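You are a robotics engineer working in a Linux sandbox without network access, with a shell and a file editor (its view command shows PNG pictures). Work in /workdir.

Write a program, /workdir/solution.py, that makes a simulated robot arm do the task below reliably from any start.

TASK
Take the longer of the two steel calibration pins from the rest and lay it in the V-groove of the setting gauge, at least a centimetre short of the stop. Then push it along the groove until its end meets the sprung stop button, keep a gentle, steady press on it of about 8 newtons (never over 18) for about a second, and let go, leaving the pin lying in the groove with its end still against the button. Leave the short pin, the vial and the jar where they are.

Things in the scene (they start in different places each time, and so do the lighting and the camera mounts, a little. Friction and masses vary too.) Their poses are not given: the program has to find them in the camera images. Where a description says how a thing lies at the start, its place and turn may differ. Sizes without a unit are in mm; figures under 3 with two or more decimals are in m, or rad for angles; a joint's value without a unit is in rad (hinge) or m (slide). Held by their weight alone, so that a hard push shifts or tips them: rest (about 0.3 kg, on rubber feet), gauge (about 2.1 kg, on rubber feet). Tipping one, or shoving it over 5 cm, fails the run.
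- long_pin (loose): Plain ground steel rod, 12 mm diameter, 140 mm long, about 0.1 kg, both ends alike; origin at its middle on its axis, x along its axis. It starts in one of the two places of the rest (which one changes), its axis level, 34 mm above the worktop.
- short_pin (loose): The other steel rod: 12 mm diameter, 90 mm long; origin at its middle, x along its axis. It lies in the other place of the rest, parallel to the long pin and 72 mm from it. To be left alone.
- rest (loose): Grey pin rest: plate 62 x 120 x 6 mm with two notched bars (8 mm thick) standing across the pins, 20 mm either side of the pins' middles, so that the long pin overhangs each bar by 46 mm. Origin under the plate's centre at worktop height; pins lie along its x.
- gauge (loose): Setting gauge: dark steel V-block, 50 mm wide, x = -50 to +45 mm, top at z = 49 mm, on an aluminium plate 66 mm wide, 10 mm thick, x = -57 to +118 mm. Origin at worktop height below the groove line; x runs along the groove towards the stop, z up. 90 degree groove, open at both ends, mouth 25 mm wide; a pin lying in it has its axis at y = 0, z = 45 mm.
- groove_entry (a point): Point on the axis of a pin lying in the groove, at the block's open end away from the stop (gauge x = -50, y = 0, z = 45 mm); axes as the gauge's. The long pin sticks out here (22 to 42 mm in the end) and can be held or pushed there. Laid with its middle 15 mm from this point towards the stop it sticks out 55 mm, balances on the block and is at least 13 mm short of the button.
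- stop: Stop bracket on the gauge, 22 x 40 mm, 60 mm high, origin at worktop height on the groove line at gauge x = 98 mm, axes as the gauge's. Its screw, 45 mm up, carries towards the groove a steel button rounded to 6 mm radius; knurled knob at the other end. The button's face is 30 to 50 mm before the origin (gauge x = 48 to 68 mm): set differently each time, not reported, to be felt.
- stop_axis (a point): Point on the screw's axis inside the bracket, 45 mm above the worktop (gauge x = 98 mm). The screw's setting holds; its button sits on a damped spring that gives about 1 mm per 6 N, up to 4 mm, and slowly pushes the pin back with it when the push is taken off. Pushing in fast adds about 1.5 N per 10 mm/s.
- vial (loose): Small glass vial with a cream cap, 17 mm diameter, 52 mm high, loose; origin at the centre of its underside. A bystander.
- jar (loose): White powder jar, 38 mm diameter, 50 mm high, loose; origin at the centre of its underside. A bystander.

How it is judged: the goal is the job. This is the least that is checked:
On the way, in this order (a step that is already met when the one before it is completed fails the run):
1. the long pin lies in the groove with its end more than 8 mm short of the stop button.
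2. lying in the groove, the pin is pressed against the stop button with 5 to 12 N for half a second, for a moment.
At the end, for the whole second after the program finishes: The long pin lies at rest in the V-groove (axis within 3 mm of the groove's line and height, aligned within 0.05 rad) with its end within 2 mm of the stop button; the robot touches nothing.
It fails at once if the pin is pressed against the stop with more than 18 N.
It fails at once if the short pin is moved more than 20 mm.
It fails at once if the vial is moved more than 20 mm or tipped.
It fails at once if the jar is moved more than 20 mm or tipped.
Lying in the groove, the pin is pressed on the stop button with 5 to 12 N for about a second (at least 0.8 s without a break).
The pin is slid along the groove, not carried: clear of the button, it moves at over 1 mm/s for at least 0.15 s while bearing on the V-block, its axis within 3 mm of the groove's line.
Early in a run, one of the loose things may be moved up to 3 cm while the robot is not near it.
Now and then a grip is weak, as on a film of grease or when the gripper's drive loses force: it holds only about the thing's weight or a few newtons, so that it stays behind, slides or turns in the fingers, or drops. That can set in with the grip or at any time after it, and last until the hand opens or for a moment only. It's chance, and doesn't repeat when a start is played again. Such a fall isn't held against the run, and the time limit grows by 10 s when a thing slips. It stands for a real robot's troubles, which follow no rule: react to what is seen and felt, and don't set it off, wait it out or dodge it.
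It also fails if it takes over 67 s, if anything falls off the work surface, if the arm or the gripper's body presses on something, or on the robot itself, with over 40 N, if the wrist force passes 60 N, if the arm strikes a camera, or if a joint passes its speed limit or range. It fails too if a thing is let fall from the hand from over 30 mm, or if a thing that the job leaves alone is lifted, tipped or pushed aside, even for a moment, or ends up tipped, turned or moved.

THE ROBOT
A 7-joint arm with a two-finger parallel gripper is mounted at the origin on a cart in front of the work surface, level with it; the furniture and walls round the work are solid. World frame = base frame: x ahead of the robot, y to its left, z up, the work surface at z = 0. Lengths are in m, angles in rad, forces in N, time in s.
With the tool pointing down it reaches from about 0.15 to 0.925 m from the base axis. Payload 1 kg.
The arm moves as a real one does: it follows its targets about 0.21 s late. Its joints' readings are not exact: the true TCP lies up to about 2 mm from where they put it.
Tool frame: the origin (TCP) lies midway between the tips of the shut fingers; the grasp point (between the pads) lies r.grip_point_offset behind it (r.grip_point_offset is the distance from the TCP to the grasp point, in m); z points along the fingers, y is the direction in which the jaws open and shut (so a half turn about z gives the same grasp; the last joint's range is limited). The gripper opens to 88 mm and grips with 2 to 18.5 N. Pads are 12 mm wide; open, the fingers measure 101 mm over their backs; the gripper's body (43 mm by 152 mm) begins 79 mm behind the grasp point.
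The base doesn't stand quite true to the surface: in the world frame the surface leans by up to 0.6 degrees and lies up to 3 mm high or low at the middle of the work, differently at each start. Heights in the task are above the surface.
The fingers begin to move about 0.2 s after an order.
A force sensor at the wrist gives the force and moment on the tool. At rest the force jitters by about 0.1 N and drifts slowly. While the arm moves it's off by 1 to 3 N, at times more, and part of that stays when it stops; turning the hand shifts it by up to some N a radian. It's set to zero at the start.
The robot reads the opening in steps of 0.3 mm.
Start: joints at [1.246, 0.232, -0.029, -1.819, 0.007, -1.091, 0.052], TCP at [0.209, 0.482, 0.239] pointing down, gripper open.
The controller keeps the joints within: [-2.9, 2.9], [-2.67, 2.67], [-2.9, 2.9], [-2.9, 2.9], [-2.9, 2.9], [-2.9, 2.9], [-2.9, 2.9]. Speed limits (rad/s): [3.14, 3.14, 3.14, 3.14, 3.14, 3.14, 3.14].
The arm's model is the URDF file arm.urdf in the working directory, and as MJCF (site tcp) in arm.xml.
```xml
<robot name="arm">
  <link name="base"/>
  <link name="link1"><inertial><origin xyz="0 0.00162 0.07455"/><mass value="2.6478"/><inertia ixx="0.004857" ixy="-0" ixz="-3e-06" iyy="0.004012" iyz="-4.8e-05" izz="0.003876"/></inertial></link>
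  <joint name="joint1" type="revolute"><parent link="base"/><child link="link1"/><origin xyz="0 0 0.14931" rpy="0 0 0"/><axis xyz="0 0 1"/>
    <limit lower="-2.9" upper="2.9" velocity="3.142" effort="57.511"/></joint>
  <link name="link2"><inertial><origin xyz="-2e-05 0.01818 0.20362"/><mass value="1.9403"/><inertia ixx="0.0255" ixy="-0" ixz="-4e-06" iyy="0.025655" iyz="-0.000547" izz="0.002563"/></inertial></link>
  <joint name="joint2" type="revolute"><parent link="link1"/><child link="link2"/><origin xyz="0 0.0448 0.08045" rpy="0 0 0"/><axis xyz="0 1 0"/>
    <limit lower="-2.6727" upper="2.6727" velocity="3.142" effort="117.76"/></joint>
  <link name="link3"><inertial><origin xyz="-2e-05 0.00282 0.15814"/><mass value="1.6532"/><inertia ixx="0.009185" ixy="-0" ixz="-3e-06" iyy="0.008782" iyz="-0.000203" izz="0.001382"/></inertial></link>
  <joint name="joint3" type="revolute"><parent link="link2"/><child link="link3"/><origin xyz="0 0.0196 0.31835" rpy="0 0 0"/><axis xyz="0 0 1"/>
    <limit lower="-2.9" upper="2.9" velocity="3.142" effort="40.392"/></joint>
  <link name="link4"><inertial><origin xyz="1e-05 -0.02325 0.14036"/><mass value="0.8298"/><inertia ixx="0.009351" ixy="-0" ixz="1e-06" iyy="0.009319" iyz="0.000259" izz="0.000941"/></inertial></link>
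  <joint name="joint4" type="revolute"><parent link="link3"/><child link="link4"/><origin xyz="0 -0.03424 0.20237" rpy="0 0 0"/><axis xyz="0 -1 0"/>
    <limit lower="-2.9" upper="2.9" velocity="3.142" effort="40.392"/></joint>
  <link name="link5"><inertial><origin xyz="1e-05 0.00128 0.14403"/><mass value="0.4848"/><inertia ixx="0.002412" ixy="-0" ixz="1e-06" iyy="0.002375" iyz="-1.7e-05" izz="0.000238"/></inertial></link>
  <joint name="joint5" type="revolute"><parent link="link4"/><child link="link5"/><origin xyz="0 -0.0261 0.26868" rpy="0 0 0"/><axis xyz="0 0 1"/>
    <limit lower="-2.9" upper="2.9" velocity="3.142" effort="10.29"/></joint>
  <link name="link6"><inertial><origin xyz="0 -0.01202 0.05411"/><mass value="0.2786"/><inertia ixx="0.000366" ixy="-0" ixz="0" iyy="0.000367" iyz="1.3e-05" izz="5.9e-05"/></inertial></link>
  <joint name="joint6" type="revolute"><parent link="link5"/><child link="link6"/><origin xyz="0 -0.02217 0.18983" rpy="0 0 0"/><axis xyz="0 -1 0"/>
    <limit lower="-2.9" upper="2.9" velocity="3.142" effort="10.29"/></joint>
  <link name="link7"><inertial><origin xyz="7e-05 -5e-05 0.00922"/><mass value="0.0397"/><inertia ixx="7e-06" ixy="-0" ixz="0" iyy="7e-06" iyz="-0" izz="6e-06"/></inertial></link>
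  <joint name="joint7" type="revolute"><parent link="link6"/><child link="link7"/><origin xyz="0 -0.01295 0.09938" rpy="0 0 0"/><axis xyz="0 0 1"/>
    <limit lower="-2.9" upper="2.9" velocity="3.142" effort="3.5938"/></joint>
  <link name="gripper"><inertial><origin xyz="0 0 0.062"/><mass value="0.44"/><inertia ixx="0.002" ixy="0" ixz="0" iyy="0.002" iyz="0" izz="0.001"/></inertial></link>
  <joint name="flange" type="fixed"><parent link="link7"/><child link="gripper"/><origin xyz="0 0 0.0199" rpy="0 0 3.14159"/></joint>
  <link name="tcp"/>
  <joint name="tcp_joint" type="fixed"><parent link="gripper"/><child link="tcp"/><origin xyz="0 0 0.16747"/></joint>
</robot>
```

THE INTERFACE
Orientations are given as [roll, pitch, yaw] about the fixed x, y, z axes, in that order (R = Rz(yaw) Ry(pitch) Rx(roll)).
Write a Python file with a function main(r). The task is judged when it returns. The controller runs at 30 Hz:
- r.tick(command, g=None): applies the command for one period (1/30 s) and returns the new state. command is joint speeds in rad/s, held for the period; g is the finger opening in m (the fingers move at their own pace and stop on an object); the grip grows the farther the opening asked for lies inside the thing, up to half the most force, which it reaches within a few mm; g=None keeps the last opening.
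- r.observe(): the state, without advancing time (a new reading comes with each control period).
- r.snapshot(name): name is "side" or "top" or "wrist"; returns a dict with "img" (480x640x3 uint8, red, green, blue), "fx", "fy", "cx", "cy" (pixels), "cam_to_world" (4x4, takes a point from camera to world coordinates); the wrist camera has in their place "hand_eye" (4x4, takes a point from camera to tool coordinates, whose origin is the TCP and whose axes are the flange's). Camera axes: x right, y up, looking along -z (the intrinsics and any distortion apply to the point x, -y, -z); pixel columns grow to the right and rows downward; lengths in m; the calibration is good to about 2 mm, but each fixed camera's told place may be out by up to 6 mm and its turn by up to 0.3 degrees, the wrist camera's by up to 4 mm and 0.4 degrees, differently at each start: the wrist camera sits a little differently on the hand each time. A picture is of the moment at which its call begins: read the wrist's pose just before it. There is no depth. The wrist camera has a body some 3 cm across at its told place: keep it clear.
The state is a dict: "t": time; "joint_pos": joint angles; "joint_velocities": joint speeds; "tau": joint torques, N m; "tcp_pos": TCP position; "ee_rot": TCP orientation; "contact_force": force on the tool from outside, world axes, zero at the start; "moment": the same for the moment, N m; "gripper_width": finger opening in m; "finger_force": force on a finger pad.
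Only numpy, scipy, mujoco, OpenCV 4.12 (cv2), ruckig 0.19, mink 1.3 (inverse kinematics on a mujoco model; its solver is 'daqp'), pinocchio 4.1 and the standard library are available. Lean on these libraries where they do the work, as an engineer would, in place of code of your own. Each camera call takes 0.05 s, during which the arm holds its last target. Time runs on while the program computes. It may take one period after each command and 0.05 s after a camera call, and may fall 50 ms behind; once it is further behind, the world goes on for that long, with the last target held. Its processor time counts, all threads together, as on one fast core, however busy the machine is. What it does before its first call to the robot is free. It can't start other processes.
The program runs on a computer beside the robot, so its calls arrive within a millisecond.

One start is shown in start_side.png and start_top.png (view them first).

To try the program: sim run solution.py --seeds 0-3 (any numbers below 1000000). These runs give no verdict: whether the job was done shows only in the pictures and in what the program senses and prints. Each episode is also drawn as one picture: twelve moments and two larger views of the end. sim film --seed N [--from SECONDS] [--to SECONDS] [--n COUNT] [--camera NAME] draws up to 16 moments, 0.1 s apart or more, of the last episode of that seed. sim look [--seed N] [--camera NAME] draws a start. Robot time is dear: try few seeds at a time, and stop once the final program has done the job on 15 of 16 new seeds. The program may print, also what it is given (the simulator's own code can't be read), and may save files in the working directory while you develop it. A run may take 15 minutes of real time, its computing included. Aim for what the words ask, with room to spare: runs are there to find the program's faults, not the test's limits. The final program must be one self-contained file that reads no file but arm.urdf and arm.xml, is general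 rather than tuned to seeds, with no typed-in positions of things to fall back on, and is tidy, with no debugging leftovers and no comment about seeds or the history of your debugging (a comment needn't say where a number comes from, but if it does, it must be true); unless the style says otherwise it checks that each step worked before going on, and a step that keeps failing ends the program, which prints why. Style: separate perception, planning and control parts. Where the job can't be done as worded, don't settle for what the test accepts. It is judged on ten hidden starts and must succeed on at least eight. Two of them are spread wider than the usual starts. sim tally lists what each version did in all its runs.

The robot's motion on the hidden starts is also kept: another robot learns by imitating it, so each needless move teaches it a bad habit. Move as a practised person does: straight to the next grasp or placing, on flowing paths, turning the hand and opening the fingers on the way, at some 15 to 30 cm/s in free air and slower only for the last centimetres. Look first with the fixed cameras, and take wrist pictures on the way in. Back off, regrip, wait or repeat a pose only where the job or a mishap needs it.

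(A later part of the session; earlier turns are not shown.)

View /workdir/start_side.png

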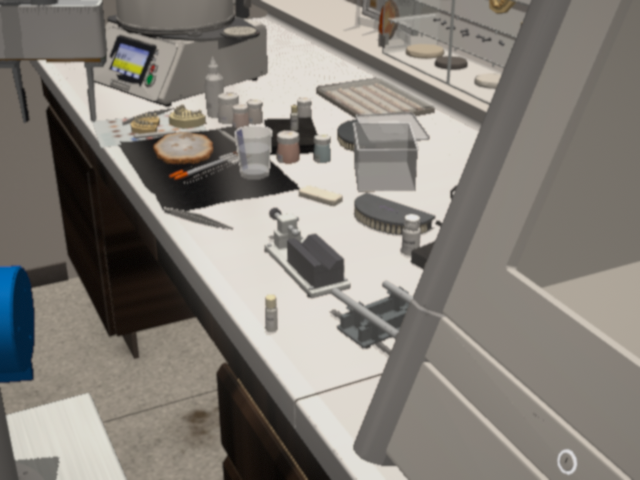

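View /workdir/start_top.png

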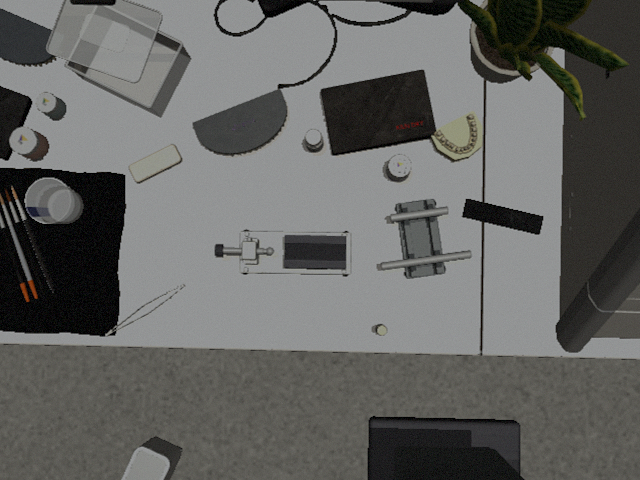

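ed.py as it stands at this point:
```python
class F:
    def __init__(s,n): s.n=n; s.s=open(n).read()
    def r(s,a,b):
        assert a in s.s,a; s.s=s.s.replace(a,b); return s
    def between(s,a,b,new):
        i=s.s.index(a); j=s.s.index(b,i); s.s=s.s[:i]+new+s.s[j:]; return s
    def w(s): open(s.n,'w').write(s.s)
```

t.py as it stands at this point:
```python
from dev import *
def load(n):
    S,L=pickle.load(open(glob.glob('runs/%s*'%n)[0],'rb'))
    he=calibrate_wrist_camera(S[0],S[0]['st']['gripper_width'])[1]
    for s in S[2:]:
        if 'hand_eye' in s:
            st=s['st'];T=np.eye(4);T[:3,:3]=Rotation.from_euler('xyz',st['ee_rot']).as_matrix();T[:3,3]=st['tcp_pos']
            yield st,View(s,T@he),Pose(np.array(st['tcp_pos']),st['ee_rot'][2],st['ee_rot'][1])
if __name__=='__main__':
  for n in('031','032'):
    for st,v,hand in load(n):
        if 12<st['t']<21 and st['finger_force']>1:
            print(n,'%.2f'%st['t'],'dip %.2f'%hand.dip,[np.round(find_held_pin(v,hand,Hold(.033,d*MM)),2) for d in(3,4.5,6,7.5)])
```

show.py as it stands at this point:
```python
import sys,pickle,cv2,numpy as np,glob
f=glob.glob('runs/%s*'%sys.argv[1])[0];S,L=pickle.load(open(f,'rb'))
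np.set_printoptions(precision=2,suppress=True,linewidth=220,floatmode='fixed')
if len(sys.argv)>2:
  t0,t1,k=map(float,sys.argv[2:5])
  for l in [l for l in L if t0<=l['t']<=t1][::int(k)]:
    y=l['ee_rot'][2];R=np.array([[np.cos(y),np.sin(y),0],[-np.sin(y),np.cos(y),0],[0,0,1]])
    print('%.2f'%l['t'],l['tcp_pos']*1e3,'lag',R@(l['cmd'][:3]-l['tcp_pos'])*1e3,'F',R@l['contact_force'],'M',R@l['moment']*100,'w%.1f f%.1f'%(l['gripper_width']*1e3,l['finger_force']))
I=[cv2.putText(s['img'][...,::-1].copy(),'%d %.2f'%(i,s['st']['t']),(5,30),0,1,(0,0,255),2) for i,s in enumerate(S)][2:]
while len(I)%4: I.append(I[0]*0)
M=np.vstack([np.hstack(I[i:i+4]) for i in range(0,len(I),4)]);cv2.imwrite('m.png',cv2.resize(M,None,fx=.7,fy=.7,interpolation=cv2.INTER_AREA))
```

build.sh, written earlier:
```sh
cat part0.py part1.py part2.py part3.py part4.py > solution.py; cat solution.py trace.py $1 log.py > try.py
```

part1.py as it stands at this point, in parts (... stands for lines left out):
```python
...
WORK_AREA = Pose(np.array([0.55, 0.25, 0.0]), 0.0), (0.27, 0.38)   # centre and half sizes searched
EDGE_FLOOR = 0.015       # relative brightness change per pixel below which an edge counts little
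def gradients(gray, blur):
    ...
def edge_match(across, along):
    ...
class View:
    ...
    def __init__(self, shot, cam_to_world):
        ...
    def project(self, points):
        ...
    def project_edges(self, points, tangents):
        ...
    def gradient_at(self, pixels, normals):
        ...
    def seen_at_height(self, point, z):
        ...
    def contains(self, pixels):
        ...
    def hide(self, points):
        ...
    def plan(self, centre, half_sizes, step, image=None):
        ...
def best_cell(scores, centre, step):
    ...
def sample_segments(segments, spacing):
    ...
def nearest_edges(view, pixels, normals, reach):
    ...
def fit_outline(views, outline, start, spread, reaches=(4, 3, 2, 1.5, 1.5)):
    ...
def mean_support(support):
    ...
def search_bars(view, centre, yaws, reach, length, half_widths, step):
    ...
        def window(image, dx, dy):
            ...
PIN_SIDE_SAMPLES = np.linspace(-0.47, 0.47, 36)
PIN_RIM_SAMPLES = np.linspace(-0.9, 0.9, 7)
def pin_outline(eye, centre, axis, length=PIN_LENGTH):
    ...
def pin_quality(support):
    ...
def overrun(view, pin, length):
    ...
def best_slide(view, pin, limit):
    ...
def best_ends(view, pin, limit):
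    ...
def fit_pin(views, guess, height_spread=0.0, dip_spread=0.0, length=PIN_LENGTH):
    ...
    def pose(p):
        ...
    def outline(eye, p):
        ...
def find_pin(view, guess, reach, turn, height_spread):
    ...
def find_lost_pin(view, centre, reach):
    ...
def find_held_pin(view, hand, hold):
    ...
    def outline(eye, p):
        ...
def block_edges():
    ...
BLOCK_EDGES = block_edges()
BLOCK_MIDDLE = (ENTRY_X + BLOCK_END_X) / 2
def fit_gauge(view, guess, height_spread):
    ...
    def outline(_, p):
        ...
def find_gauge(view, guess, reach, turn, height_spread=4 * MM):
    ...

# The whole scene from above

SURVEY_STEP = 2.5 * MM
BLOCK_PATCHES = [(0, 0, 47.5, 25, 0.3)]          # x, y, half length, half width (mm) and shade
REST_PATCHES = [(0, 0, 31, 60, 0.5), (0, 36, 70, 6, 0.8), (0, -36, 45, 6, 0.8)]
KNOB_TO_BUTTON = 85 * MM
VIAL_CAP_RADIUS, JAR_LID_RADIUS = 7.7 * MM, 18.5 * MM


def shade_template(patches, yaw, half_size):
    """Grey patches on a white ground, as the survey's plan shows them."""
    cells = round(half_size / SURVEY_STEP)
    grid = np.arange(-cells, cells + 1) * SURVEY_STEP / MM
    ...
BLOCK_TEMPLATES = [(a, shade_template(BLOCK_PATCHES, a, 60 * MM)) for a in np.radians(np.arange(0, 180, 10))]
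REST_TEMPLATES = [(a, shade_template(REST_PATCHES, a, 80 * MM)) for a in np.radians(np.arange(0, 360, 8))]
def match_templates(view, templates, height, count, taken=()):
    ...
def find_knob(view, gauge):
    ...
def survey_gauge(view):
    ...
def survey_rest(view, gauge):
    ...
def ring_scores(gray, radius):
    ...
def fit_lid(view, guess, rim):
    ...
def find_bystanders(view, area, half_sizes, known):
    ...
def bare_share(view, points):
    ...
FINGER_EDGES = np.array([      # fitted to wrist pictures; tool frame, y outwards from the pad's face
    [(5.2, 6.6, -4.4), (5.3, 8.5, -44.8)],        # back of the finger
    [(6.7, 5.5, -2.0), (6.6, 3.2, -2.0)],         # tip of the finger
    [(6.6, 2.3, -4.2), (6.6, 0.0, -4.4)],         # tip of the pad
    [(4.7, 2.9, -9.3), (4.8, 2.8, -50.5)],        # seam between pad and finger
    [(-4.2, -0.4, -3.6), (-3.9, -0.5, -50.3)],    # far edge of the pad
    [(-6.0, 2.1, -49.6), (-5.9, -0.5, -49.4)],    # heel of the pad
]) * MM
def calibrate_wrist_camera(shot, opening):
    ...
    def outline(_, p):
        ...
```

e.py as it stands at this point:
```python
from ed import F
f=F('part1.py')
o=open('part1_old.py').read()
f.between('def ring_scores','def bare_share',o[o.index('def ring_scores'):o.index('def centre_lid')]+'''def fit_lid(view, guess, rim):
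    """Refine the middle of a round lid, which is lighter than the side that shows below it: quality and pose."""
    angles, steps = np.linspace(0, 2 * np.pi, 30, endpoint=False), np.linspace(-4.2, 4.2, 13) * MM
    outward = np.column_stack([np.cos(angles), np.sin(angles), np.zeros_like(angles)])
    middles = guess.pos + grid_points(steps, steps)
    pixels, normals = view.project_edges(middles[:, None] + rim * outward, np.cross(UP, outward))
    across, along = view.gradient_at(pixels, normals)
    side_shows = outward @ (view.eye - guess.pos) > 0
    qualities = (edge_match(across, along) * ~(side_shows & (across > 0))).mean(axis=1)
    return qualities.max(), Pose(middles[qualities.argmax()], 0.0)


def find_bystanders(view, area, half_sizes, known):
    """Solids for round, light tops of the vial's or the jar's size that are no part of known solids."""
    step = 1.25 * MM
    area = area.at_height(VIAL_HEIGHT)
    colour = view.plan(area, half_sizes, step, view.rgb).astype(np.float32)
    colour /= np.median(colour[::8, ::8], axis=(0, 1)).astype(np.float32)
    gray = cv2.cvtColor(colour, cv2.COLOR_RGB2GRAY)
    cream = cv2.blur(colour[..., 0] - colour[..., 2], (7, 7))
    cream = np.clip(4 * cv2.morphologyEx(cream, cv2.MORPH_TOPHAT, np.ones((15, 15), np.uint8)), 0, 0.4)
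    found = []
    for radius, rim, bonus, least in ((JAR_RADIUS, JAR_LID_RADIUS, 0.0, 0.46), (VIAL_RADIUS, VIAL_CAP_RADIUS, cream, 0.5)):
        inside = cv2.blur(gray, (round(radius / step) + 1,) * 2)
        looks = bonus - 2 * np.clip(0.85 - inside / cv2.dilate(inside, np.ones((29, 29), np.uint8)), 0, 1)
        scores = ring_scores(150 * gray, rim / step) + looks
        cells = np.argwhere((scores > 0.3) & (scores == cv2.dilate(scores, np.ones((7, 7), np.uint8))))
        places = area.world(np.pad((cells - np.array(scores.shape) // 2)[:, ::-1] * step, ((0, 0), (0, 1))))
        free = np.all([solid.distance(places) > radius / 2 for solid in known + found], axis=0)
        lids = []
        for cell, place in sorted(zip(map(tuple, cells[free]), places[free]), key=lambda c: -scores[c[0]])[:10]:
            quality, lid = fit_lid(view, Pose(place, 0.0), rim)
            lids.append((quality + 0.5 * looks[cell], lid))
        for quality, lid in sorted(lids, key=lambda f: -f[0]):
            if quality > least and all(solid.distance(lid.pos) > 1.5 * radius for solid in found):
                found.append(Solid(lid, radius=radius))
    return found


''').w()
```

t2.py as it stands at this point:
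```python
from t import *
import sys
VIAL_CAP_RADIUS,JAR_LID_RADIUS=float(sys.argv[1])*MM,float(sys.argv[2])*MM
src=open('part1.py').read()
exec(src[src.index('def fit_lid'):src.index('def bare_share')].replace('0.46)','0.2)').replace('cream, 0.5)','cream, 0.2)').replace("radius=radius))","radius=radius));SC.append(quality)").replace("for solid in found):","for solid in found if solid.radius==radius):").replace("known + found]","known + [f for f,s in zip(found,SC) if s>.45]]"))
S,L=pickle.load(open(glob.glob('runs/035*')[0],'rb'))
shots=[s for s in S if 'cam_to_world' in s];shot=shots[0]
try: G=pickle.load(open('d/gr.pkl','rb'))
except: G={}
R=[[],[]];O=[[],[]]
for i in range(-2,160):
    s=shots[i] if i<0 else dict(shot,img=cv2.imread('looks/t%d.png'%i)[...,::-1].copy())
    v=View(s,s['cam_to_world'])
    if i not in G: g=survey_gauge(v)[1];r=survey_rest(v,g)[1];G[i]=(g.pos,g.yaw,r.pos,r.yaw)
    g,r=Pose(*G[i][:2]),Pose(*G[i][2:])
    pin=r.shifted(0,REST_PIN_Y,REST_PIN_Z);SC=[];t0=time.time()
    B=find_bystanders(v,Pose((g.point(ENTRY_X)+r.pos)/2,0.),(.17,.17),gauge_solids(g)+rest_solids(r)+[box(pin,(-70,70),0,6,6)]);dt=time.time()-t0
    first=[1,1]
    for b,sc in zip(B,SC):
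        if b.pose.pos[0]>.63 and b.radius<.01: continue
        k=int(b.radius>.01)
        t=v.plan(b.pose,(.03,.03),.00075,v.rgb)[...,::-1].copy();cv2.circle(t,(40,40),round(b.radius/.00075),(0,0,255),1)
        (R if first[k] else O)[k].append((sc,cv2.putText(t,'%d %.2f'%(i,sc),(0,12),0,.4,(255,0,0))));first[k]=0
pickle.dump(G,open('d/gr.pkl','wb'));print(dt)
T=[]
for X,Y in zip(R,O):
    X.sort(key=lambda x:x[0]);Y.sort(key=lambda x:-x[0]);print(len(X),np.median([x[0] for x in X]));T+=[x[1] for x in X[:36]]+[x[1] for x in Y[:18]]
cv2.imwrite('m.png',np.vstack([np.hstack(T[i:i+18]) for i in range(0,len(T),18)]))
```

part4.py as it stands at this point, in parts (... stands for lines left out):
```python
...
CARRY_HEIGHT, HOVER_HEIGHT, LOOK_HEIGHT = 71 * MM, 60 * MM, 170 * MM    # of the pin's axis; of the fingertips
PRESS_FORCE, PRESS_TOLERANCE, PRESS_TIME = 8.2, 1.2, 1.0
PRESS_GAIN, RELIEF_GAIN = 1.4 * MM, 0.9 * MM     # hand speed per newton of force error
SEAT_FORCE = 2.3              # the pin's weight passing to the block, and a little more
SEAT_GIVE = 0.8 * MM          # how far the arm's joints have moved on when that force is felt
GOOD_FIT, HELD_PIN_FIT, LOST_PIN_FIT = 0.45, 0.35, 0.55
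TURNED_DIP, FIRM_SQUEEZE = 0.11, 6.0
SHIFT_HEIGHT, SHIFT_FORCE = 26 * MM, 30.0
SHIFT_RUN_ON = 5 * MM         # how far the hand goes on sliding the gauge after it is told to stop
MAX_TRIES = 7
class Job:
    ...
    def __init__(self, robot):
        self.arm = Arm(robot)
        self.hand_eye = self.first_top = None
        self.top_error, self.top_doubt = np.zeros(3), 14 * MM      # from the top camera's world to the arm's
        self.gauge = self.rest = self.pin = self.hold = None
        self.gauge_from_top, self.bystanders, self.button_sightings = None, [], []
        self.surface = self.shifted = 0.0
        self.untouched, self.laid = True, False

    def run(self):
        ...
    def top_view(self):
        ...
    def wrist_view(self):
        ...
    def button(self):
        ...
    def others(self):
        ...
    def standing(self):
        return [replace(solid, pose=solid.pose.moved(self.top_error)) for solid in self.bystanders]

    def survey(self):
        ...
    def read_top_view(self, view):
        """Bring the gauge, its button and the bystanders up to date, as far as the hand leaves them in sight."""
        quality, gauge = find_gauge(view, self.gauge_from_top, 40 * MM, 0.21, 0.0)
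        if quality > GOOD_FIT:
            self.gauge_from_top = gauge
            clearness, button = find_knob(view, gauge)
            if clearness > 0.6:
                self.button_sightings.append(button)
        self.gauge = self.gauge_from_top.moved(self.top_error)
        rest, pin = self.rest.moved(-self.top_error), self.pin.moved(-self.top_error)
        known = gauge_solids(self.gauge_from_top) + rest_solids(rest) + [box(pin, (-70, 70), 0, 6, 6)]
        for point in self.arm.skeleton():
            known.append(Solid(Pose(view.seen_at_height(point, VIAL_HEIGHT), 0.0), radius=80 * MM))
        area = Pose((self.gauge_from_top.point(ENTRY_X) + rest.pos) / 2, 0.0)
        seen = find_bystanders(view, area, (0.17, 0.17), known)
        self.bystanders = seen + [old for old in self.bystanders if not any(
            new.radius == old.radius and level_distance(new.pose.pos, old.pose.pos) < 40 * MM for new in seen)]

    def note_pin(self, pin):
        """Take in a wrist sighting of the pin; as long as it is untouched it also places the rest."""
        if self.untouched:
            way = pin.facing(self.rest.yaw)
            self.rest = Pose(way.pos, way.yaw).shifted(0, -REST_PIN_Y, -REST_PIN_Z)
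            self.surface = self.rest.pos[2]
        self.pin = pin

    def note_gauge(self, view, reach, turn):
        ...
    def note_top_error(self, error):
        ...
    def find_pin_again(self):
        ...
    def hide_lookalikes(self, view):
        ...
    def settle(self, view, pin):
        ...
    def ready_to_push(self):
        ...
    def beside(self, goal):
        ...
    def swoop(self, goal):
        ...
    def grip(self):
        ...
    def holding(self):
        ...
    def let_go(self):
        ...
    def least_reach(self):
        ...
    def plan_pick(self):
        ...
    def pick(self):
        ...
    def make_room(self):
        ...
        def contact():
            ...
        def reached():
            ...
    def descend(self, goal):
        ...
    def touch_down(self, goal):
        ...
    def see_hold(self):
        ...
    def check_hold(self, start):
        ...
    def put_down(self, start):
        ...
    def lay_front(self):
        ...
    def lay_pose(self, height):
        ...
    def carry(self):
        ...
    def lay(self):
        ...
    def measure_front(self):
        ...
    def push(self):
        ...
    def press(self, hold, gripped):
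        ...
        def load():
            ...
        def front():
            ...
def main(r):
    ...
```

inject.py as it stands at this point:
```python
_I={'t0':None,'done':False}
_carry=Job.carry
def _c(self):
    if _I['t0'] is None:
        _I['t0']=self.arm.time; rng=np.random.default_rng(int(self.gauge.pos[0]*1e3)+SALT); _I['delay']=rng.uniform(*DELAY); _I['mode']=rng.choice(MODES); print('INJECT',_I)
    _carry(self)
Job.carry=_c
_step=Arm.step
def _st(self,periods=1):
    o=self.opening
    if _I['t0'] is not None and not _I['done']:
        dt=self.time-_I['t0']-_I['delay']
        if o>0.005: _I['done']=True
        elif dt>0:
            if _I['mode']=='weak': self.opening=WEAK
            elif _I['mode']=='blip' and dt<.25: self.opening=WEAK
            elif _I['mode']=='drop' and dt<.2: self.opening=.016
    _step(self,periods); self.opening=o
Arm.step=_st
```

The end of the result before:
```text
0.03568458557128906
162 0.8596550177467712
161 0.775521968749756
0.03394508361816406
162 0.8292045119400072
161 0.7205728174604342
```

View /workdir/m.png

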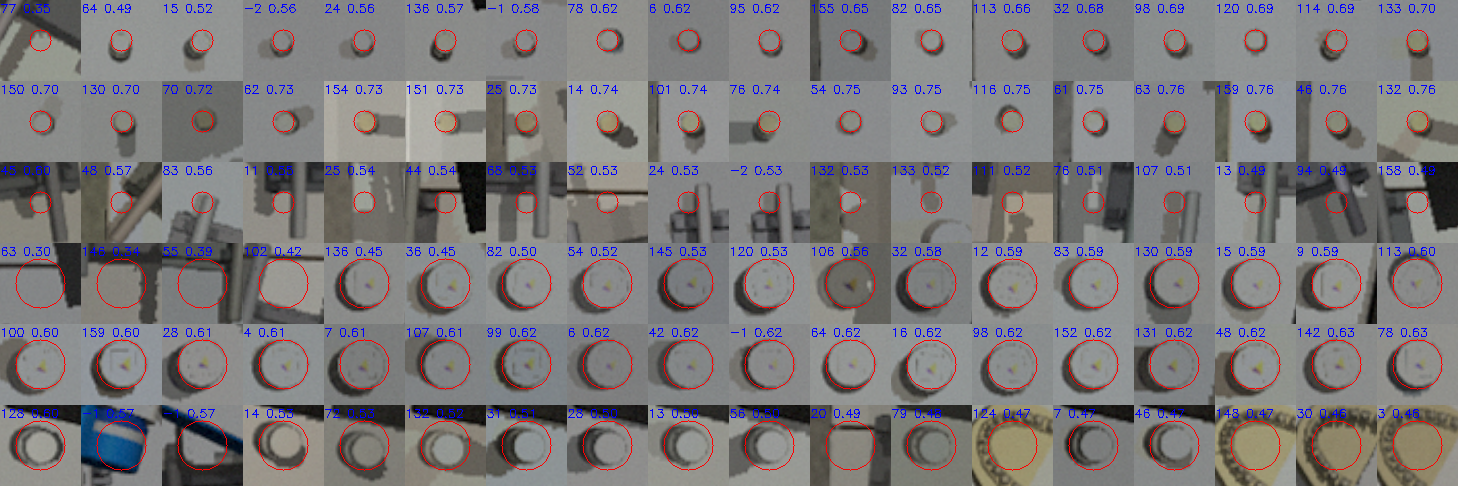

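```bash
cd /workdir; cat > e.py <<'EOF'
from ed import F
f=F('part1.py')
f.r("7.7 * MM, 18.5 * MM","6.5 * MM, 16.4 * MM")
f.r('''"""Solids for round, light tops of the vial's or the jar's size that are no part of known solids."""''','''"""Solids for the jar and the vial, as far as their lids show in an area apart from the known solids."""''')
f.r("for radius, rim, bonus, least in ((JAR_RADIUS, JAR_LID_RADIUS, 0.0, 0.46), (VIAL_RADIUS, VIAL_CAP_RADIUS, cream, 0.5)):","for radius, rim, bonus in ((JAR_RADIUS, JAR_LID_RADIUS, 0.0), (VIAL_RADIUS, VIAL_CAP_RADIUS, cream)):")
f.between("""            lids.append((quality + 0.5""","""    return found


def bare""","""            quality += 0.5 * looks[cell]
            if quality > LID_FIT:      # of two lookalikes, the one nearer the work matters more
                lids.append((quality - 2 * max(0.0, level_distance(lid.pos, area.pos) - 0.12), lid))
        if lids:
            found.append(Solid(max(lids, key=lambda f: f[0])[1], radius=radius))
""")
f.r("6.5 * MM, 16.4 * MM\n","6.5 * MM, 16.4 * MM      # of their flat, light tops\nLID_FIT = 0.47\n").w()
EOF
python3 e.py; cat > t2.py <<'EOF'
from t import *
S,L=pickle.load(open(glob.glob('runs/035*')[0],'rb'))
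shots=[s for s in S if 'cam_to_world' in s];shot=shots[0]
G=pickle.load(open('d/gr.pkl','rb'));R=[[],[]]
for i in range(-2,160):
    s=shots[i] if i<0 else dict(shot,img=cv2.imread('looks/t%d.png'%i)[...,::-1].copy())
    v=View(s,s['cam_to_world']);g,r=Pose(*G[i][:2]),Pose(*G[i][2:])
    pin=r.shifted(0,REST_PIN_Y,REST_PIN_Z)
    for b in find_bystanders(v,Pose((g.point(ENTRY_X)+r.pos)/2,0.),(.17,.17),gauge_solids(g)+rest_solids(r)+[box(pin,(-70,70),0,6,6)]):
        k=int(b.radius>.01);h=.03 if k else .02
        t=v.plan(b.pose,(h,h),h/30,v.rgb)[...,::-1].copy();cv2.circle(t,(30,30),round(b.radius/h*30),(0,0,255),1)
        R[k].append(cv2.putText(t,'%d'%i,(0,9),0,.3,(255,0,0)))
print(len(R[0]),len(R[1]));T=R[0]+R[1]
while len(T)%24:T.append(T[0]*0)
cv2.imwrite('m.png',np.vstack([np.hstack(T[i:i+24]) for i in range(0,len(T),24)]))
EOF
python3 t2.py
```

View /workdir/m.png

```text
161 156
```

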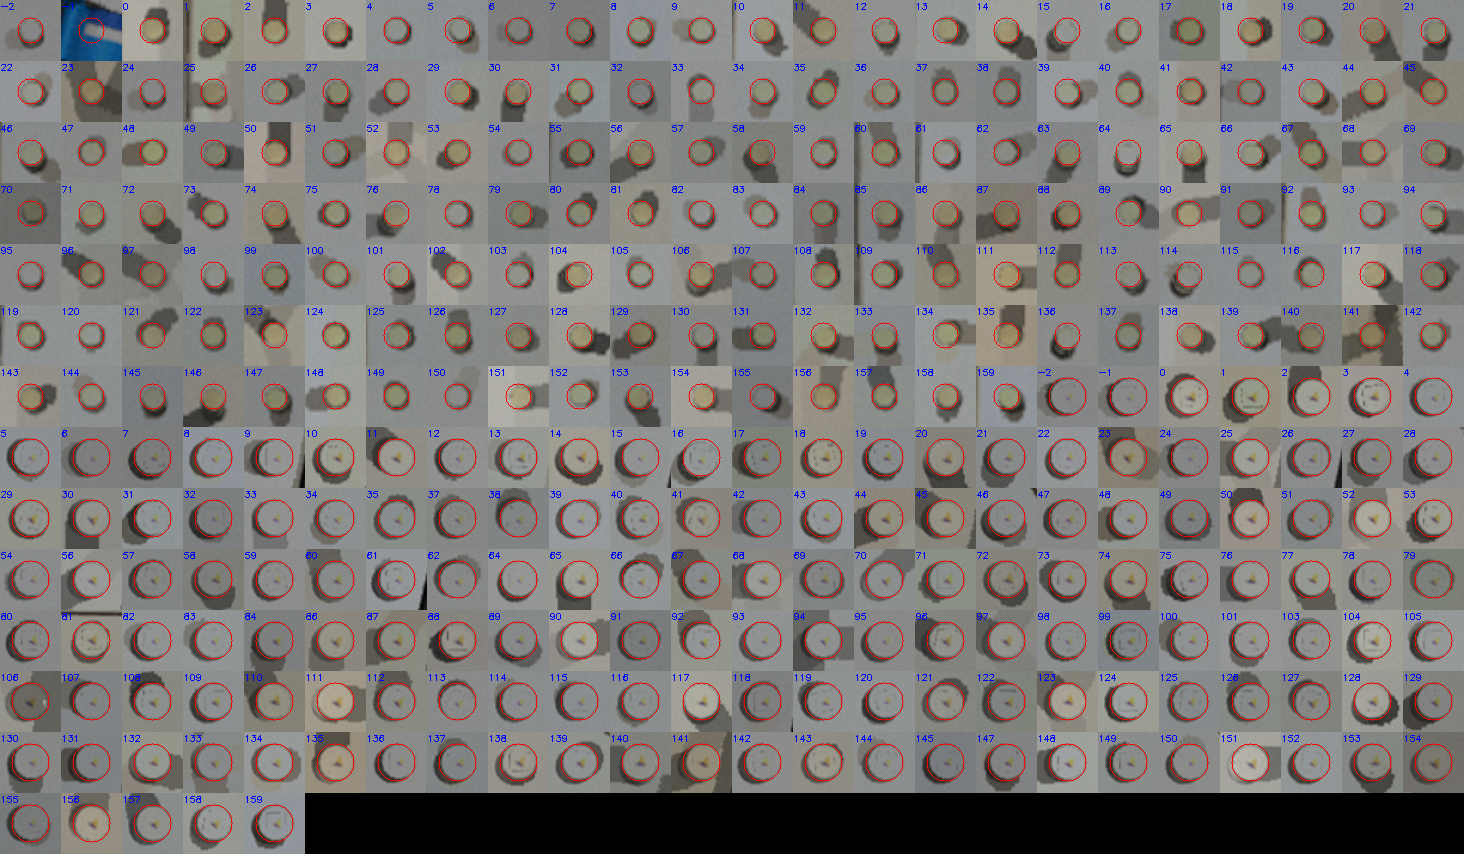

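```bash
cd /workdir; cat > e.py <<'EOF'
from ed import F
f=F('part4.py')
f.between("        seen = find_bystanders(","    def note_pin(","""        for solid in find_bystanders(view, area, (0.17, 0.17), known):
            if level_distance(solid.pose.pos, self.bystanders.get(solid.radius, solid).pose.pos) < 40 * MM:
                self.bystanders[solid.radius] = solid

""")
f.r("for solid in self.bystanders]","for solid in self.bystanders.values()]").r("= None, [], []","= None, {}, []").w()
EOF
python3 e.py; sh build.sh inj.py; sim run try.py --seeds 22,24 | grep -v "calibrate\|survey_\|held_pin\|plan_shift"
```

```text
undefined set() unused {'__init__', '_', 'main'} long []
seed 22: ran (14.05 s, 0.27 s of it while the program computed)
  peaks (forces smoothed over 0.04 s; joint_speed as a share of its limit): {'wrist_N': 7.71, 'joint_speed': 0.19}
  printed:
      0.12 find_gauge 0.8292 P([530.  321.2   0. ] 1.662 0.00) [19ms]
      0.12 find_bystanders S([626.9 129.8] 19) S([424.2 230.1] 8) [48ms]
      button 56.5
      2.93 find_pin 0.7452 P([479.  172.4  32.6] 1.563 0.00) [63ms]
      3.12 find_pin 0.8378 P([479.2 172.5  32.7] 1.563 0.00) [51ms]
      3.83 find_gauge 0.8248 P([530.  321.2   0. ] 1.662 0.00) [24ms]
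      3.83 find_bystanders S([626.9 129.8] 19) S([424.2 229.3] 8) [52ms]
    INJECT {'t0': 4.2167, 'done': False, 'delay': 2.198534201394323, 'mode': np.str_('drop')}
      5.65 find_gauge 0.5988 P([548.4 312.5  -3.2] 1.655 0.00) [19ms]
      6.13 find_gauge 0.7461 P([547.7 313.1  -2.2] 1.657 0.00) [19ms]
      6.52 find_gauge 0.6224 P([547.7 313.2  -2.1] 1.656 0.00) [4ms]
      7.20 plan_push H(50.5 6.5 0.000) True [0ms]
      7.80 find_gauge 0.5334 P([547.9 312.9  -2.3] 1.656 0.00) [7ms]
      7.80 find_pin 0.6720 P([550.  287.1  42.7] 1.658 0.00) [11ms]
      7.80 .measure_front 0.0442 [27ms]
      11.08 find_gauge 0.5564 P([547.8 313.1  -2.1] 1.656 0.00) [7ms]
      11.08 find_pin 0.6393 P([548.5 302.3  42.9] 1.662 0.00) [12ms]
      11.08 .measure_front 0.0591 [27ms]
      12.70 find_gauge 0.6816 P([547.7 313.3  -2.1] 1.656 0.00) [3ms]
      12.70 find_pin 0.6411 P([548.7 300.8  42.9] 1.658 0.00) [24ms]
      12.70 .measure_front 0.0574 [35ms]
    12.7 s: done, the pin lies in the groove against the button
    log runs/037_510.pkl
seed 24: ran (25.27 s, 0.53 s of it while the program computed)
  peaks (forces smoothed over 0.04 s; joint_speed as a share of its limit): {'wrist_N': 13.64, 'joint_speed': 0.18}
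  printed:
      0.12 find_gauge 0.9055 P([426.9 297.4   0. ] 1.577 0.00) [15ms]
      0.12 find_bystanders S([580.2 245.4] 19) S([441.7 186.4] 8) [40ms]
      button 58.5
      3.17 find_pin 0.5634 P([622.3 126.8  30.2] 1.512 0.00) [44ms]
      3.55 find_pin 0.6694 P([622.  126.9  34.8] 1.504 0.00) [59ms]
      4.23 find_gauge 0.8590 P([416.4 269.6   0. ] 1.573 0.00) [15ms]
      4.23 find_bystanders S([580.6 245.3] 19) S([442.1 187. ] 8) [35ms]
    INJECT {'t0': 4.6167, 'done': False, 'delay': 2.357992118787139, 'mode': np.str_('drop')}
      6.60 find_gauge 0.3414 P([408.2 260.8  -5.4] 1.601 0.00) [15ms]
      6.78 find_gauge 0.7304 P([419.8 262.    1. ] 1.572 0.00) [19ms]
      6.90 find_gauge 0.6774 P([419.7 261.9   0.8] 1.573 0.00) [16ms]
      7.32 find_gauge 0.6721 P([419.9 261.9   1.1] 1.573 0.00) [4ms]
    8.5 s: the pin fell from the hand
      10.10 find_gauge 0.8216 P([419.  262.6   0.8] 1.573 0.00) [3ms]
      10.10 find_lost_pin 0.8047 P([417.6 117.8  29.2] 1.561 -0.14) [807ms]
      10.10 .settle P([417.8 105.9   8.2] 1.561 0.00) [3ms]
      11.81 find_pin 0.7561 P([418.7 104.9   5.4] 1.558 0.00) [35ms]
      12.22 find_pin 0.8071 P([418.9 104.7   5.7] 1.558 0.00) [36ms]
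      13.94 find_gauge 0.8641 P([416.4 269.6   0. ] 1.575 0.00) [16ms]
      13.94 find_bystanders S([580.3 244.9] 19) S([441.8 186.4] 8) [43ms]
      15.78 find_gauge 0.6197 P([419.8 261.7   0.8] 1.573 0.00) [20ms]
      15.99 find_gauge 0.6372 P([419.7 262.    0.9] 1.573 0.00) [15ms]
      16.38 find_gauge 0.6458 P([419.9 261.9   0.9] 1.575 0.00) [8ms]
      17.52 plan_push H(52.2 6.5 0.000) True [0ms]
      18.23 find_gauge 0.5650 P([420.  261.6   0.7] 1.573 0.00) [8ms]
      18.23 find_pin 0.7346 P([420.  222.5  45.7] 1.574 0.00) [16ms]
      18.23 .measure_front 0.0309 [32ms]
      22.34 find_gauge 0.5652 P([419.9 261.8   0.8] 1.573 0.00) [8ms]
      22.34 find_pin 0.6545 P([419.9 253.1  45.8] 1.571 0.00) [19ms]
      22.34 .measure_front 0.0613 [37ms]
      23.93 find_gauge 0.6820 P([419.5 262.1   0.8] 1.572 0.00) [3ms]
      23.93 find_pin 0.7426 P([419.5 251.6  45.8] 1.574 0.00) [11ms]
      23.93 .measure_front 0.0595 [23ms]
    23.9 s: done, the pin lies in the groove against the button
    log runs/038_573.pkl
seed 22 drawn, picture: /workdir/pics/film_42_22.png
seed 24 drawn, picture: /workdir/pics/film_42_24.png
2 run
```

```bash
cd /workdir; (echo "SALT=1;DELAY=(.3,1.9);MODES=['weak'];WEAK=.01185"; sed 's/Job.carry/Job.press/g; s/def _c(self):/def _c(self,*a):/; s/    _carry(self)/    return _carry(self,*a)/' inject.py) > inj.py; sh build.sh inj.py; sim run try.py --seeds 23,98 | grep -v "calibrate\|survey_\|held_pin\|plan_shift\|find_gauge"
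```

```text
undefined set() unused {'main', '_', '__init__'} long []
seed 23: ran (20.53 s, 0.22 s of it while the program computed)
  peaks (forces smoothed over 0.04 s; joint_speed as a share of its limit): {'wrist_N': 9.36, 'joint_speed': 0.24}
  printed:
      0.12 find_bystanders S([583.1 298.2] 19) S([463.8 219.5] 8) [39ms]
      button 60.0
      3.25 find_pin 0.7113 P([619.5 181.   37.7] 1.911 0.00) [35ms]
      3.43 find_pin 0.7595 P([619.8 181.1  37.4] 1.911 0.00) [31ms]
      4.18 find_bystanders S([583.9 298.1] 19) S([464.4 219.3] 8) [28ms]
      7.10 find_pin 0.8011 P([619.9 180.9  37.3] 1.911 -0.00) [23ms]
    7.1 s: the pin slipped in the fingers
      7.45 find_bystanders S([583.2 298.1] 19) S([464.5 219.3] 8) [32ms]
      11.22 plan_push H(54.2 6.5 0.000) True [0ms]
      11.85 find_pin 0.6206 P([502.  265.9  48.8] 1.333 0.00) [11ms]
      11.85 .measure_front 0.0424 [24ms]
    INJECT {'t0': 12.2, 'done': False, 'delay': 0.9037928096868184, 'mode': np.str_('weak')}
      14.70 find_pin 0.6920 P([506.3 283.3  46.9] 1.330 0.00) [11ms]
      14.70 .measure_front 0.0609 [25ms]
    14.7 s: the press on the button did not build up or did not last
      14.70 plan_push H(54.2 6.5 0.000) True [4ms]
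      15.35 find_pin 0.6621 P([506.2 283.1  46.7] 1.332 0.00) [15ms]
      15.35 .measure_front 0.0608 [30ms]
      17.53 find_pin 0.4321 P([506.8 285.1  47.5] 1.337 0.00) [15ms]
      17.53 .measure_front 0.0628 [30ms]
      19.18 find_pin 0.7924 P([506.2 283.1  46.8] 1.331 0.00) [15ms]
      19.18 .measure_front 0.0608 [28ms]
    19.2 s: done, the pin lies in the groove against the button
    log runs/039_996.pkl
seed 98: ran (17.45 s, 0.2 s of it while the program computed)
  peaks (forces smoothed over 0.04 s; joint_speed as a share of its limit): {'wrist_N': 8.19, 'joint_speed': 0.21}
  printed:
      0.12 find_bystanders S([604.6 187.4] 19) S([450.8 179.1] 8) [31ms]
      button 48.5
      3.10 find_pin 0.7785 P([440.2  70.1  32.8] 1.479 0.00) [35ms]
      3.25 find_pin 0.7455 P([440.5  70.1  33. ] 1.481 0.00) [35ms]
      3.97 find_bystanders S([604.3 187.6] 19) S([450.6 178.8] 8) [31ms]
      7.97 plan_push H(42.5 6.5 0.000) True [0ms]
      8.47 find_pin 0.7304 P([442.3 258.9  44.5] 1.438 0.00) [11ms]
      8.47 .measure_front 0.0354 [23ms]
    INJECT {'t0': 8.8167, 'done': False, 'delay': 1.3226972287454364, 'mode': np.str_('weak')}
      10.88 find_pin 0.6856 P([442.7 261.9  44.5] 1.434 0.00) [12ms]
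      10.88 .measure_front 0.0383 [25ms]
    10.9 s: the press on the button did not build up or did not last
      10.88 plan_push H(42.5 6.5 0.000) True [0ms]
      11.57 find_pin 0.7118 P([442.5 261.9  44.5] 1.441 0.00) [11ms]
      11.57 .measure_front 0.0384 [23ms]
      14.48 find_pin 0.5928 P([444.3 275.6  44.5] 1.445 0.00) [11ms]
      14.48 .measure_front 0.0520 [25ms]
      16.10 find_pin 0.5681 P([443.9 273.7  44.6] 1.440 0.00) [15ms]
      16.10 .measure_front 0.0498 [28ms]
    16.1 s: done, the pin lies in the groove against the button
    log runs/040_869.pkl
seed 23 drawn, picture: /workdir/pics/film_44_23.png
seed 98 drawn, picture: /workdir/pics/film_44_98.png
2 run
```

```bash
cd /workdir; python3 show.py 039 4 10.5 5 | cut -c1-150; echo; python3 show.py 040 8.5 11 4 | cut -c1-150; cat > t2.py <<'EOF'
from t import *
for n in('034','039'):
    for st,v,hand in load(n):
        if st['t']<11 and st['finger_force']>1:
            print(n,'%.2f'%st['t'],'f%.1f'%st['finger_force'],[np.round(find_held_pin(v,hand,Hold(.033,d*MM)),2) for d in(6,7.5,9)])
EOF
python3 t2.py
```

```text
4.02 [633.10 145.13  41.48] lag [ -0.18   0.53 -12.02] F [2.52 1.47 0.31] M [-0.00  1.36 -8.83] w29.9 f0.0
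4.18 [632.65 144.76  32.49] lag [ 0.01 -0.02 -3.05] F [2.81 0.59 0.16] M [ 0.55  1.34 -9.46] w29.9 f0.0
4.40 [633.09 144.72  30.54] lag [ 0.20  0.38 -1.10] F [ 2.81  0.89 -0.01] M [-0.95  1.42 -8.97] w26.1 f0.0
4.57 [632.85 144.64  30.25] lag [ 0.20  0.13 -0.81] F [2.80 1.21 0.91] M [ 6.06  0.85 -9.73] w11.6 f9.2
4.73 [632.87 144.66  30.23] lag [0.13 0.16 4.98] F [2.78 1.45 1.05] M [12.88  0.86 -9.46] w11.6 f9.2
4.90 [631.20 144.76  33.63] lag [-0.58 -1.39 20.80] F [ 2.56  0.89 -1.20] M [ -4.16   6.24 -10.16] w11.6 f9.3
5.12 [632.65 144.37  55.43] lag [0.39 0.21 7.37] F [ 3.22  1.11 -0.63] M [-1.16  7.40 -9.64] w11.6 f9.2
5.28 [633.62 144.74  60.46] lag [ 0.63  1.85 -8.61] F [ 2.72  0.78 -0.93] M [-0.46  8.24 -9.79] w11.6 f9.3
5.50 [632.19 144.45  54.17] lag [ 0.40  0.29 -2.72] F [ 2.76  0.86 -1.35] M [ 0.23  5.69 -9.73] w11.6 f9.2
5.67 [632.38 144.96  51.80] lag [-0.14  0.24 -9.73] F [ 2.86  0.75 -1.07] M [-0.76  6.28 -9.84] w11.6 f9.3
5.83 [632.81 144.89  44.40] lag [-0.05  0.21 -9.90] F [2.77 1.03 0.28] M [ 2.27 -3.04 -9.27] w11.6 f9.3
6.00 [632.86 144.60  37.45] lag [ 0.24  0.12 -3.06] F [2.54 1.02 0.54] M [ 1.06  0.88 -8.43] w11.6 f9.3
6.17 [633.06 144.47  35.30] lag [ 0.43  0.26 -3.21] F [2.29 1.18 0.50] M [ 2.89  1.18 -8.40] w11.6 f9.3
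6.33 [633.08 144.58  33.16] lag [ 0.33  0.32 -3.57] F [2.41 0.85 0.12] M [ 2.15  3.15 -8.67] w11.6 f9.3
6.50 [633.00 144.65  30.69] lag [ 0.24  0.27 -2.25] F [2.39 1.09 0.73] M [ 3.48  3.17 -9.07] w11.6 f9.2
6.67 [633.07 144.59  30.02] lag [ 0.31  0.32 -0.28] F [2.46 2.64 3.96] M [28.33  1.62 -6.08] w11.6 f9.3
6.83 [633.05 144.74  29.79] lag [0.17 0.35 1.88] F [ 2.64  0.89 -0.24] M [-1.49  1.25 -9.51] w13.7 f0.0
7.00 [632.17 144.82  29.80] lag [-0.20 -0.45  1.86] F [2.65 0.80 0.01] M [-1.25  1.63 -9.26] w20.6 f0.0
7.22 [631.98 145.26  30.82] lag [-0.21 -0.35  0.85] F [2.68 0.77 0.07] M [-0.42  1.53 -9.42] w20.9 f0.0
7.38 [631.94 145.78  31.52] lag [ 4.08 -0.43  0.15] F [ 2.75  0.67 -0.10] M [ 0.18  2.32 -9.37] w23.2 f0.0
7.60 [631.14 149.39  31.82] lag [ 0.47 -0.03 -2.40] F [ 2.59  0.73 -0.07] M [-0.80  0.74 -9.50] w29.9 f0.0
7.77 [631.51 149.65  31.80] lag [ 0.39  0.51 -2.50] F [2.73 3.03 0.26] M [30.86  0.18 -8.72] w11.6 f9.3
7.93 [631.64 149.58  31.49] lag [ 0.45  0.61 -1.79] F [3.09 3.43 2.75] M [44.77 -4.55 -6.32] w11.6 f9.3
8.10 [631.56 149.51  31.35] lag [ 0.36  0.51 10.95] F [2.84 2.25 2.62] M [24.79 -1.37 -7.20] w11.6 f9.3
8.27 [629.56 149.97  38.95] lag [-0.86 -1.22 22.86] F [ 2.86  0.79 -1.74] M [-0.23  5.53 -8.15] w11.6 f9.2
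8.48 [631.68 149.41  61.36] lag [7.37 4.19 7.38] F [ 2.63  0.89 -1.11] M [-1.12  6.07 -9.17] w11.6 f9.2
8.75 [620.09 159.08  68.81] lag [19.85 19.14 -0.07] F [ 2.05  1.08 -1.27] M [-1.64  5.88 -8.15] w11.6 f9.2
8.97 [592.26 175.89  69.38] lag [19.64 25.45 -0.64] F [ 1.50  0.47 -1.17] M [ 1.80  4.45 -6.60] w11.6 f9.2
9.18 [561.17 193.67  69.54] lag [16.66 28.92 -0.80] F [ 1.84  0.66 -1.13] M [ 0.28  5.03 -5.02] w11.6 f9.2
9.40 [529.69 211.42  69.59] lag [15.66 32.56 -0.85] F [ 0.86  0.29 -1.49] M [-0.27  4.54 -3.64] w11.6 f9.2
9.62 [504.07 227.98  69.49] lag [ 3.16 10.38 -5.83] F [ 1.39  0.87 -1.67] M [ 3.08  3.14 -3.05] w11.6 f9.2
9.83 [496.66 233.03  66.07] lag [-1.01  2.28 -8.54] F [ 0.58  0.38 -1.08] M [ 0.58  3.41 -2.35] w11.6 f9.2
10.00 [495.51 231.99  59.90] lag [ -0.15   1.61 -10.69] F [ 0.51  0.37 -1.37] M [-0.33  5.86 -2.71] w11.6 f9.2
10.22 [494.07 232.00  49.80] lag [-0.12  0.32 -4.00] F [ 0.68 -0.04 -1.13] M [-0.10  5.25 -2.62] w11.6 f9.2
10.38 [494.10 231.96  46.66] lag [-0.16  0.38 -3.02] F [ 0.62  0.37 -1.28] M [-0.55  4.83 -1.92] w11.6 f9.2

8.55 [436.63 217.85  38.35] lag [-1.00 -0.05 -0.13] F [ 0.07  0.78 -0.03] M [ 0.27  0.26 -0.08] w20.9 f0.0
8.68 [436.63 217.28  38.48] lag [-0.44  0.02 -0.26] F [ 0.04  0.91 -0.07] M [ 0.22  0.12 -0.19] w17.0 f0.0
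8.82 [436.80 217.13  38.54] lag [-0.31  0.21 -0.32] F [ 0.03  0.78 -0.41] M [-5.01 -3.61  0.01] w11.6 f9.2
8.95 [436.79 217.12  38.54] lag [ 0.99  0.23 -0.36] F [ 0.00  0.74 -0.44] M [-5.22 -2.53  0.33] w11.6 f3.8
9.08 [436.79 217.12  38.54] lag [ 2.95  0.25 -0.42] F [-0.06  0.71 -0.31] M [-4.77 -1.38  0.67] w11.9 f3.2
9.22 [436.81 217.77  38.74] lag [ 4.16  0.19 -0.67] F [-0.29  0.48  0.01] M [-7.03  4.20  0.28] w11.9 f3.2
9.35 [437.17 219.62  38.98] lag [ 4.15  0.31 -0.92] F [-0.54  0.97  0.11] M [1.60 5.51 0.21] w11.9 f3.2
9.48 [437.46 221.54  38.68] lag [ 4.07  0.34 -0.62] F [-0.62  1.26  0.06] M [5.87 5.68 0.24] w11.9 f3.2
9.62 [437.72 223.57  38.46] lag [ 3.89  0.33 -0.41] F [-0.56  1.21 -0.04] M [6.10 5.56 0.70] w11.9 f3.2
9.75 [438.02 226.08  38.44] lag [ 3.23  0.29 -0.38] F [-0.28  1.40 -0.05] M [4.88 4.71 0.36] w11.9 f3.2
9.88 [438.28 228.20  38.42] lag [ 2.96  0.27 -0.37] F [-0.44  1.13 -0.24] M [3.95 5.51 0.54] w11.9 f3.2
10.02 [438.52 230.16  38.42] lag [ 2.85  0.25 -0.38] F [-0.59  1.33  0.15] M [3.77 5.22 0.73] w11.9 f3.2
10.15 [438.75 232.06  38.40] lag [ 2.81  0.23 -0.37] F [-0.71  1.30  0.14] M [3.35 5.48 0.57] w11.9 f3.2
10.28 [438.99 233.94  38.39] lag [ 2.78  0.22 -0.36] F [-0.32  1.18 -0.09] M [3.65 5.43 0.64] w11.9 f3.2
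10.42 [439.22 235.76  38.39] lag [ 2.72  0.22 -0.36] F [-0.48  1.48  0.19] M [3.92 6.75 0.49] w11.6 f7.0
10.55 [439.43 237.47  38.40] lag [ 0.65  0.19 -0.36] F [-0.43  1.29  0.26] M [4.95 5.46 0.63] w11.9 f1.3
10.68 [439.65 238.25  38.46] lag [-0.18  0.30 -0.43] F [-0.25  1.17 -0.13] M [2.29 3.13 0.15] w19.1 f0.1
10.82 [439.60 238.24  38.43] lag [-0.17  0.26 -0.40] F [-0.30  1.09 -0.18] M [1.67 3.21 0.11] w20.9 f0.1
11.00 [439.62 238.24  38.44] lag [-0.59  0.47 -0.38] F [-0.13  1.01 -0.14] M [ 0.75  1.14 -0.40] w20.9 f0.0
034 5.01 f9.3 [array([0.43, 0.11]), array([0.41, 0.15]), array([0.37, 0.16])]
034 5.39 f9.3 [array([0.43, 0.18]), array([0.41, 0.34]), array([0.41, 0.35])]
034 8.31 f9.3 [array([0.59, 0.11]), array([0.59, 0.04]), array([0.57, 0.01])]
034 8.49 f9.2 [array([0.57, 0.1 ]), array([0.6 , 0.03]), array([0.56, 0.  ])]
034 8.68 f9.2 [array([0.55, 0.1 ]), array([0.56, 0.04]), array([0.58, 0.  ])]
034 8.86 f9.2 [array([0.6, 0.1]), array([0.59, 0.04]), array([0.6, 0. ])]
034 9.04 f9.2 [array([0.61, 0.1 ]), array([0.64, 0.04]), array([ 0.59, -0.  ])]
034 9.22 f9.2 [array([0.6 , 0.09]), array([0.61, 0.04]), array([ 0.53, -0.  ])]
034 9.41 f9.2 [array([0.56, 0.09]), array([0.61, 0.04]), array([0.59, 0.  ])]
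034 9.66 f9.2 [array([0.61, 0.09]), array([0.56, 0.04]), array([0.52, 0.15])]
034 10.11 f9.2 [array([0.65, 0.09]), array([0.56, 0.06]), array([0.55, 0.13])]
039 5.00 f9.3 [array([0.43, 0.11]), array([0.4 , 0.15]), array([0.38, 0.16])]
039 5.38 f9.3 [array([0.44, 0.18]), array([0.41, 0.19]), array([0.41, 0.34])]
039 8.30 f9.2 [array([0.65, 0.02]), array([0.51, 0.04]), array([0.52, 0.05])]
039 8.48 f9.2 [array([0.59, 0.02]), array([0.5 , 0.04]), array([0.48, 0.06])]
039 8.67 f9.2 [array([0.55, 0.02]), array([0.49, 0.07]), array([0.49, 0.08])]
039 8.85 f9.2 [array([0.69, 0.02]), array([0.56, 0.03]), array([0.56, 0.05])]
039 9.03 f9.2 [array([0.67, 0.01]), array([0.53, 0.04]), array([0.53, 0.06])]
039 9.22 f9.2 [array([0.53, 0.01]), array([0.49, 0.1 ]), array([0.46, 0.16])]
039 9.40 f9.2 [array([0.66, 0.02]), array([0.54, 0.1 ]), array([0.52, 0.06])]
039 9.62 f9.2 [array([0.55, 0.02]), array([0.52, 0.16]), array([0.49, 0.2 ])]
039 10.03 f9.2 [array([0.54, 0.14]), array([0.52, 0.16]), array([0.49, 0.16])]
```

```bash
cd /workdir; cat > t2.py <<'EOF'
from t import *
def fh2(view, hand, hold):
    def outline(eye, p):
        pin = Hold(hold.reach + p[3], hold.depth + p[4], p[0]).pin(replace(hand.shifted(y=p[1]), yaw=hand.yaw + p[2]))
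        return pin_outline(eye, pin.pos, pin.axis)
    fits = []
    for dip in (0.0, 0.07, 0.14, 0.22, 0.32, 0.45, 0.6):
        p, supports = fit_outline([view], outline, [dip, 0, 0,0,0], [0.05, 0.5 * MM, 0.02,SP,SP], (4, 2.5, 1.5))
        fits.append((pin_quality(supports[0]) - 0.1 * abs(p[0]), p[0]))
    return max(fits)
SP=.7*MM
for n in ['%03d'%i for i in (26,27,28,29,30,31,33,37,38,39,40)]:
    X=[x for x in load(n)]
    # last carry
    runs=[];cur=[]
    for x in X:
        if x[0]['finger_force']>5 and .0105<x[0]['gripper_width']<.013: cur.append(x)
        elif cur: runs.append(cur);cur=[]
    C=max(runs,key=len)
    st,v,hand=C[1]
    q,r,d=max((find_held_pin(v,hand,Hold(r*MM,d*MM))[0]-abs(find_held_pin(v,hand,Hold(r*MM,d*MM))[1]),r,d) for r in(23,31,33,35,38,41,44) for d in(5,6,7,8,9))
    print(n,r,d)
    for fn in(find_held_pin,fh2):
        t0=time.time()
        D=np.array([[fn(v,hand,Hold(r*MM+a,d*MM+b)) for st,v,hand in C] for a,b in((0,0),(.001,.0015),(-.001,.0015),(0,-.0015))])
        print('   ',fn.__name__[:4],'alarms',(D[...,1]>.11).sum(1),'minq %.2f'%D[...,0].min(),D[0,:,1],'%.0fms'%((time.time()-t0)/D[...,0].size*1e3))
EOF
python3 t2.py
```

```text
026 33 7
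    find alarms [0 1 0 0] minq 0.56 [0.05 0.05 0.05 0.05 0.04 0.05 0.05 0.05 0.05 0.05 0.05] 16ms
    fh2 alarms [0 1 0 1] minq 0.69 [0.08 0.07 0.02 0.03 0.02 0.03 0.04 0.07 0.08 0.1  0.1 ] 20ms
027 33 7
    find alarms [0 0 2 0] minq 0.48 [0.02 0.02 0.02 0.02 0.02 0.02 0.02 0.02 0.02 0.02 0.02] 16ms
    fh2 alarms [0 0 0 0] minq 0.65 [0.03 0.02 0.02 0.03 0.02 0.02 0.03 0.04 0.04 0.06 0.06] 21ms
028 33 7
    find alarms [0 0 0 0] minq 0.55 [0.03 0.04 0.04 0.04 0.04 0.04 0.04 0.04 0.04] 16ms
    fh2 alarms [0 0 0 0] minq 0.67 [0.03 0.04 0.03 0.03 0.03 0.04 0.07 0.07 0.07] 21ms
029 33 7
    find alarms [0 5 0 0] minq 0.54 [0.05 0.04 0.05 0.04 0.04 0.04 0.04 0.04 0.05 0.05 0.05] 16ms
    fh2 alarms [3 5 0 4] minq 0.62 [0.06 0.12 0.12 0.12 0.09 0.02 0.02 0.02 0.07 0.1  0.09] 20ms
030 33 8
    find alarms [0 1 2 0] minq 0.53 [0.04 0.03 0.04 0.04 0.04 0.04 0.1 ] 16ms
    fh2 alarms [0 1 0 0] minq 0.65 [0.04 0.04 0.03 0.07 0.08 0.08 0.1 ] 20ms
031 33 6
    find alarms [0 0 0 0] minq 0.52 [0.02 0.03 0.03 0.03 0.02 0.02 0.02 0.03] 15ms
    fh2 alarms [0 0 0 0] minq 0.74 [0.03 0.04 0.04 0.04 0.05 0.04 0.05 0.05] 20ms
033 31 6
    find alarms [0 0 1 0] minq 0.53 [0.02 0.02 0.02 0.02 0.02 0.02 0.02] 15ms
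    fh2 alarms [0 0 0 0] minq 0.60 [0.04 0.02 0.03 0.02 0.04 0.08 0.04] 20ms
037 33 7
    find alarms [0 5 1 0] minq 0.53 [0.05 0.05 0.05 0.05 0.05 0.05 0.05 0.05 0.05] 16ms
    fh2 alarms [1 3 1 3] minq 0.55 [0.05 0.04 0.04 0.04 0.03 0.01 0.04 0.14 0.1 ] 20ms
038 33 8
    find alarms [0 1 0 0] minq 0.53 [0.03 0.03 0.03 0.04 0.04 0.03 0.04 0.03 0.03 0.04 0.04 0.04] 19ms
    fh2 alarms [0 1 0 0] minq 0.62 [0.02 0.02 0.03 0.03 0.02 0.01 0.01 0.01 0.01 0.05 0.08 0.1 ] 20ms
039 33 6
    find alarms [1 1 3 0] minq 0.47 [0.02 0.02 0.02 0.02 0.01 0.01 0.02 0.02 0.14] 16ms
    fh2 alarms [0 2 0 0] minq 0.52 [0.04 0.04 0.03 0.03 0.05 0.08 0.05 0.09 0.09] 21ms
040 33 7
    find alarms [0 1 0 0] minq 0.56 [0.05 0.05 0.05 0.05 0.05 0.05 0.05 0.05 0.05 0.05 0.05] 16ms
    fh2 alarms [1 2 0 1] minq 0.68 [0.08 0.07 0.02 0.02 0.02 0.03 0.04 0.07 0.09 0.1  0.11] 20ms
```

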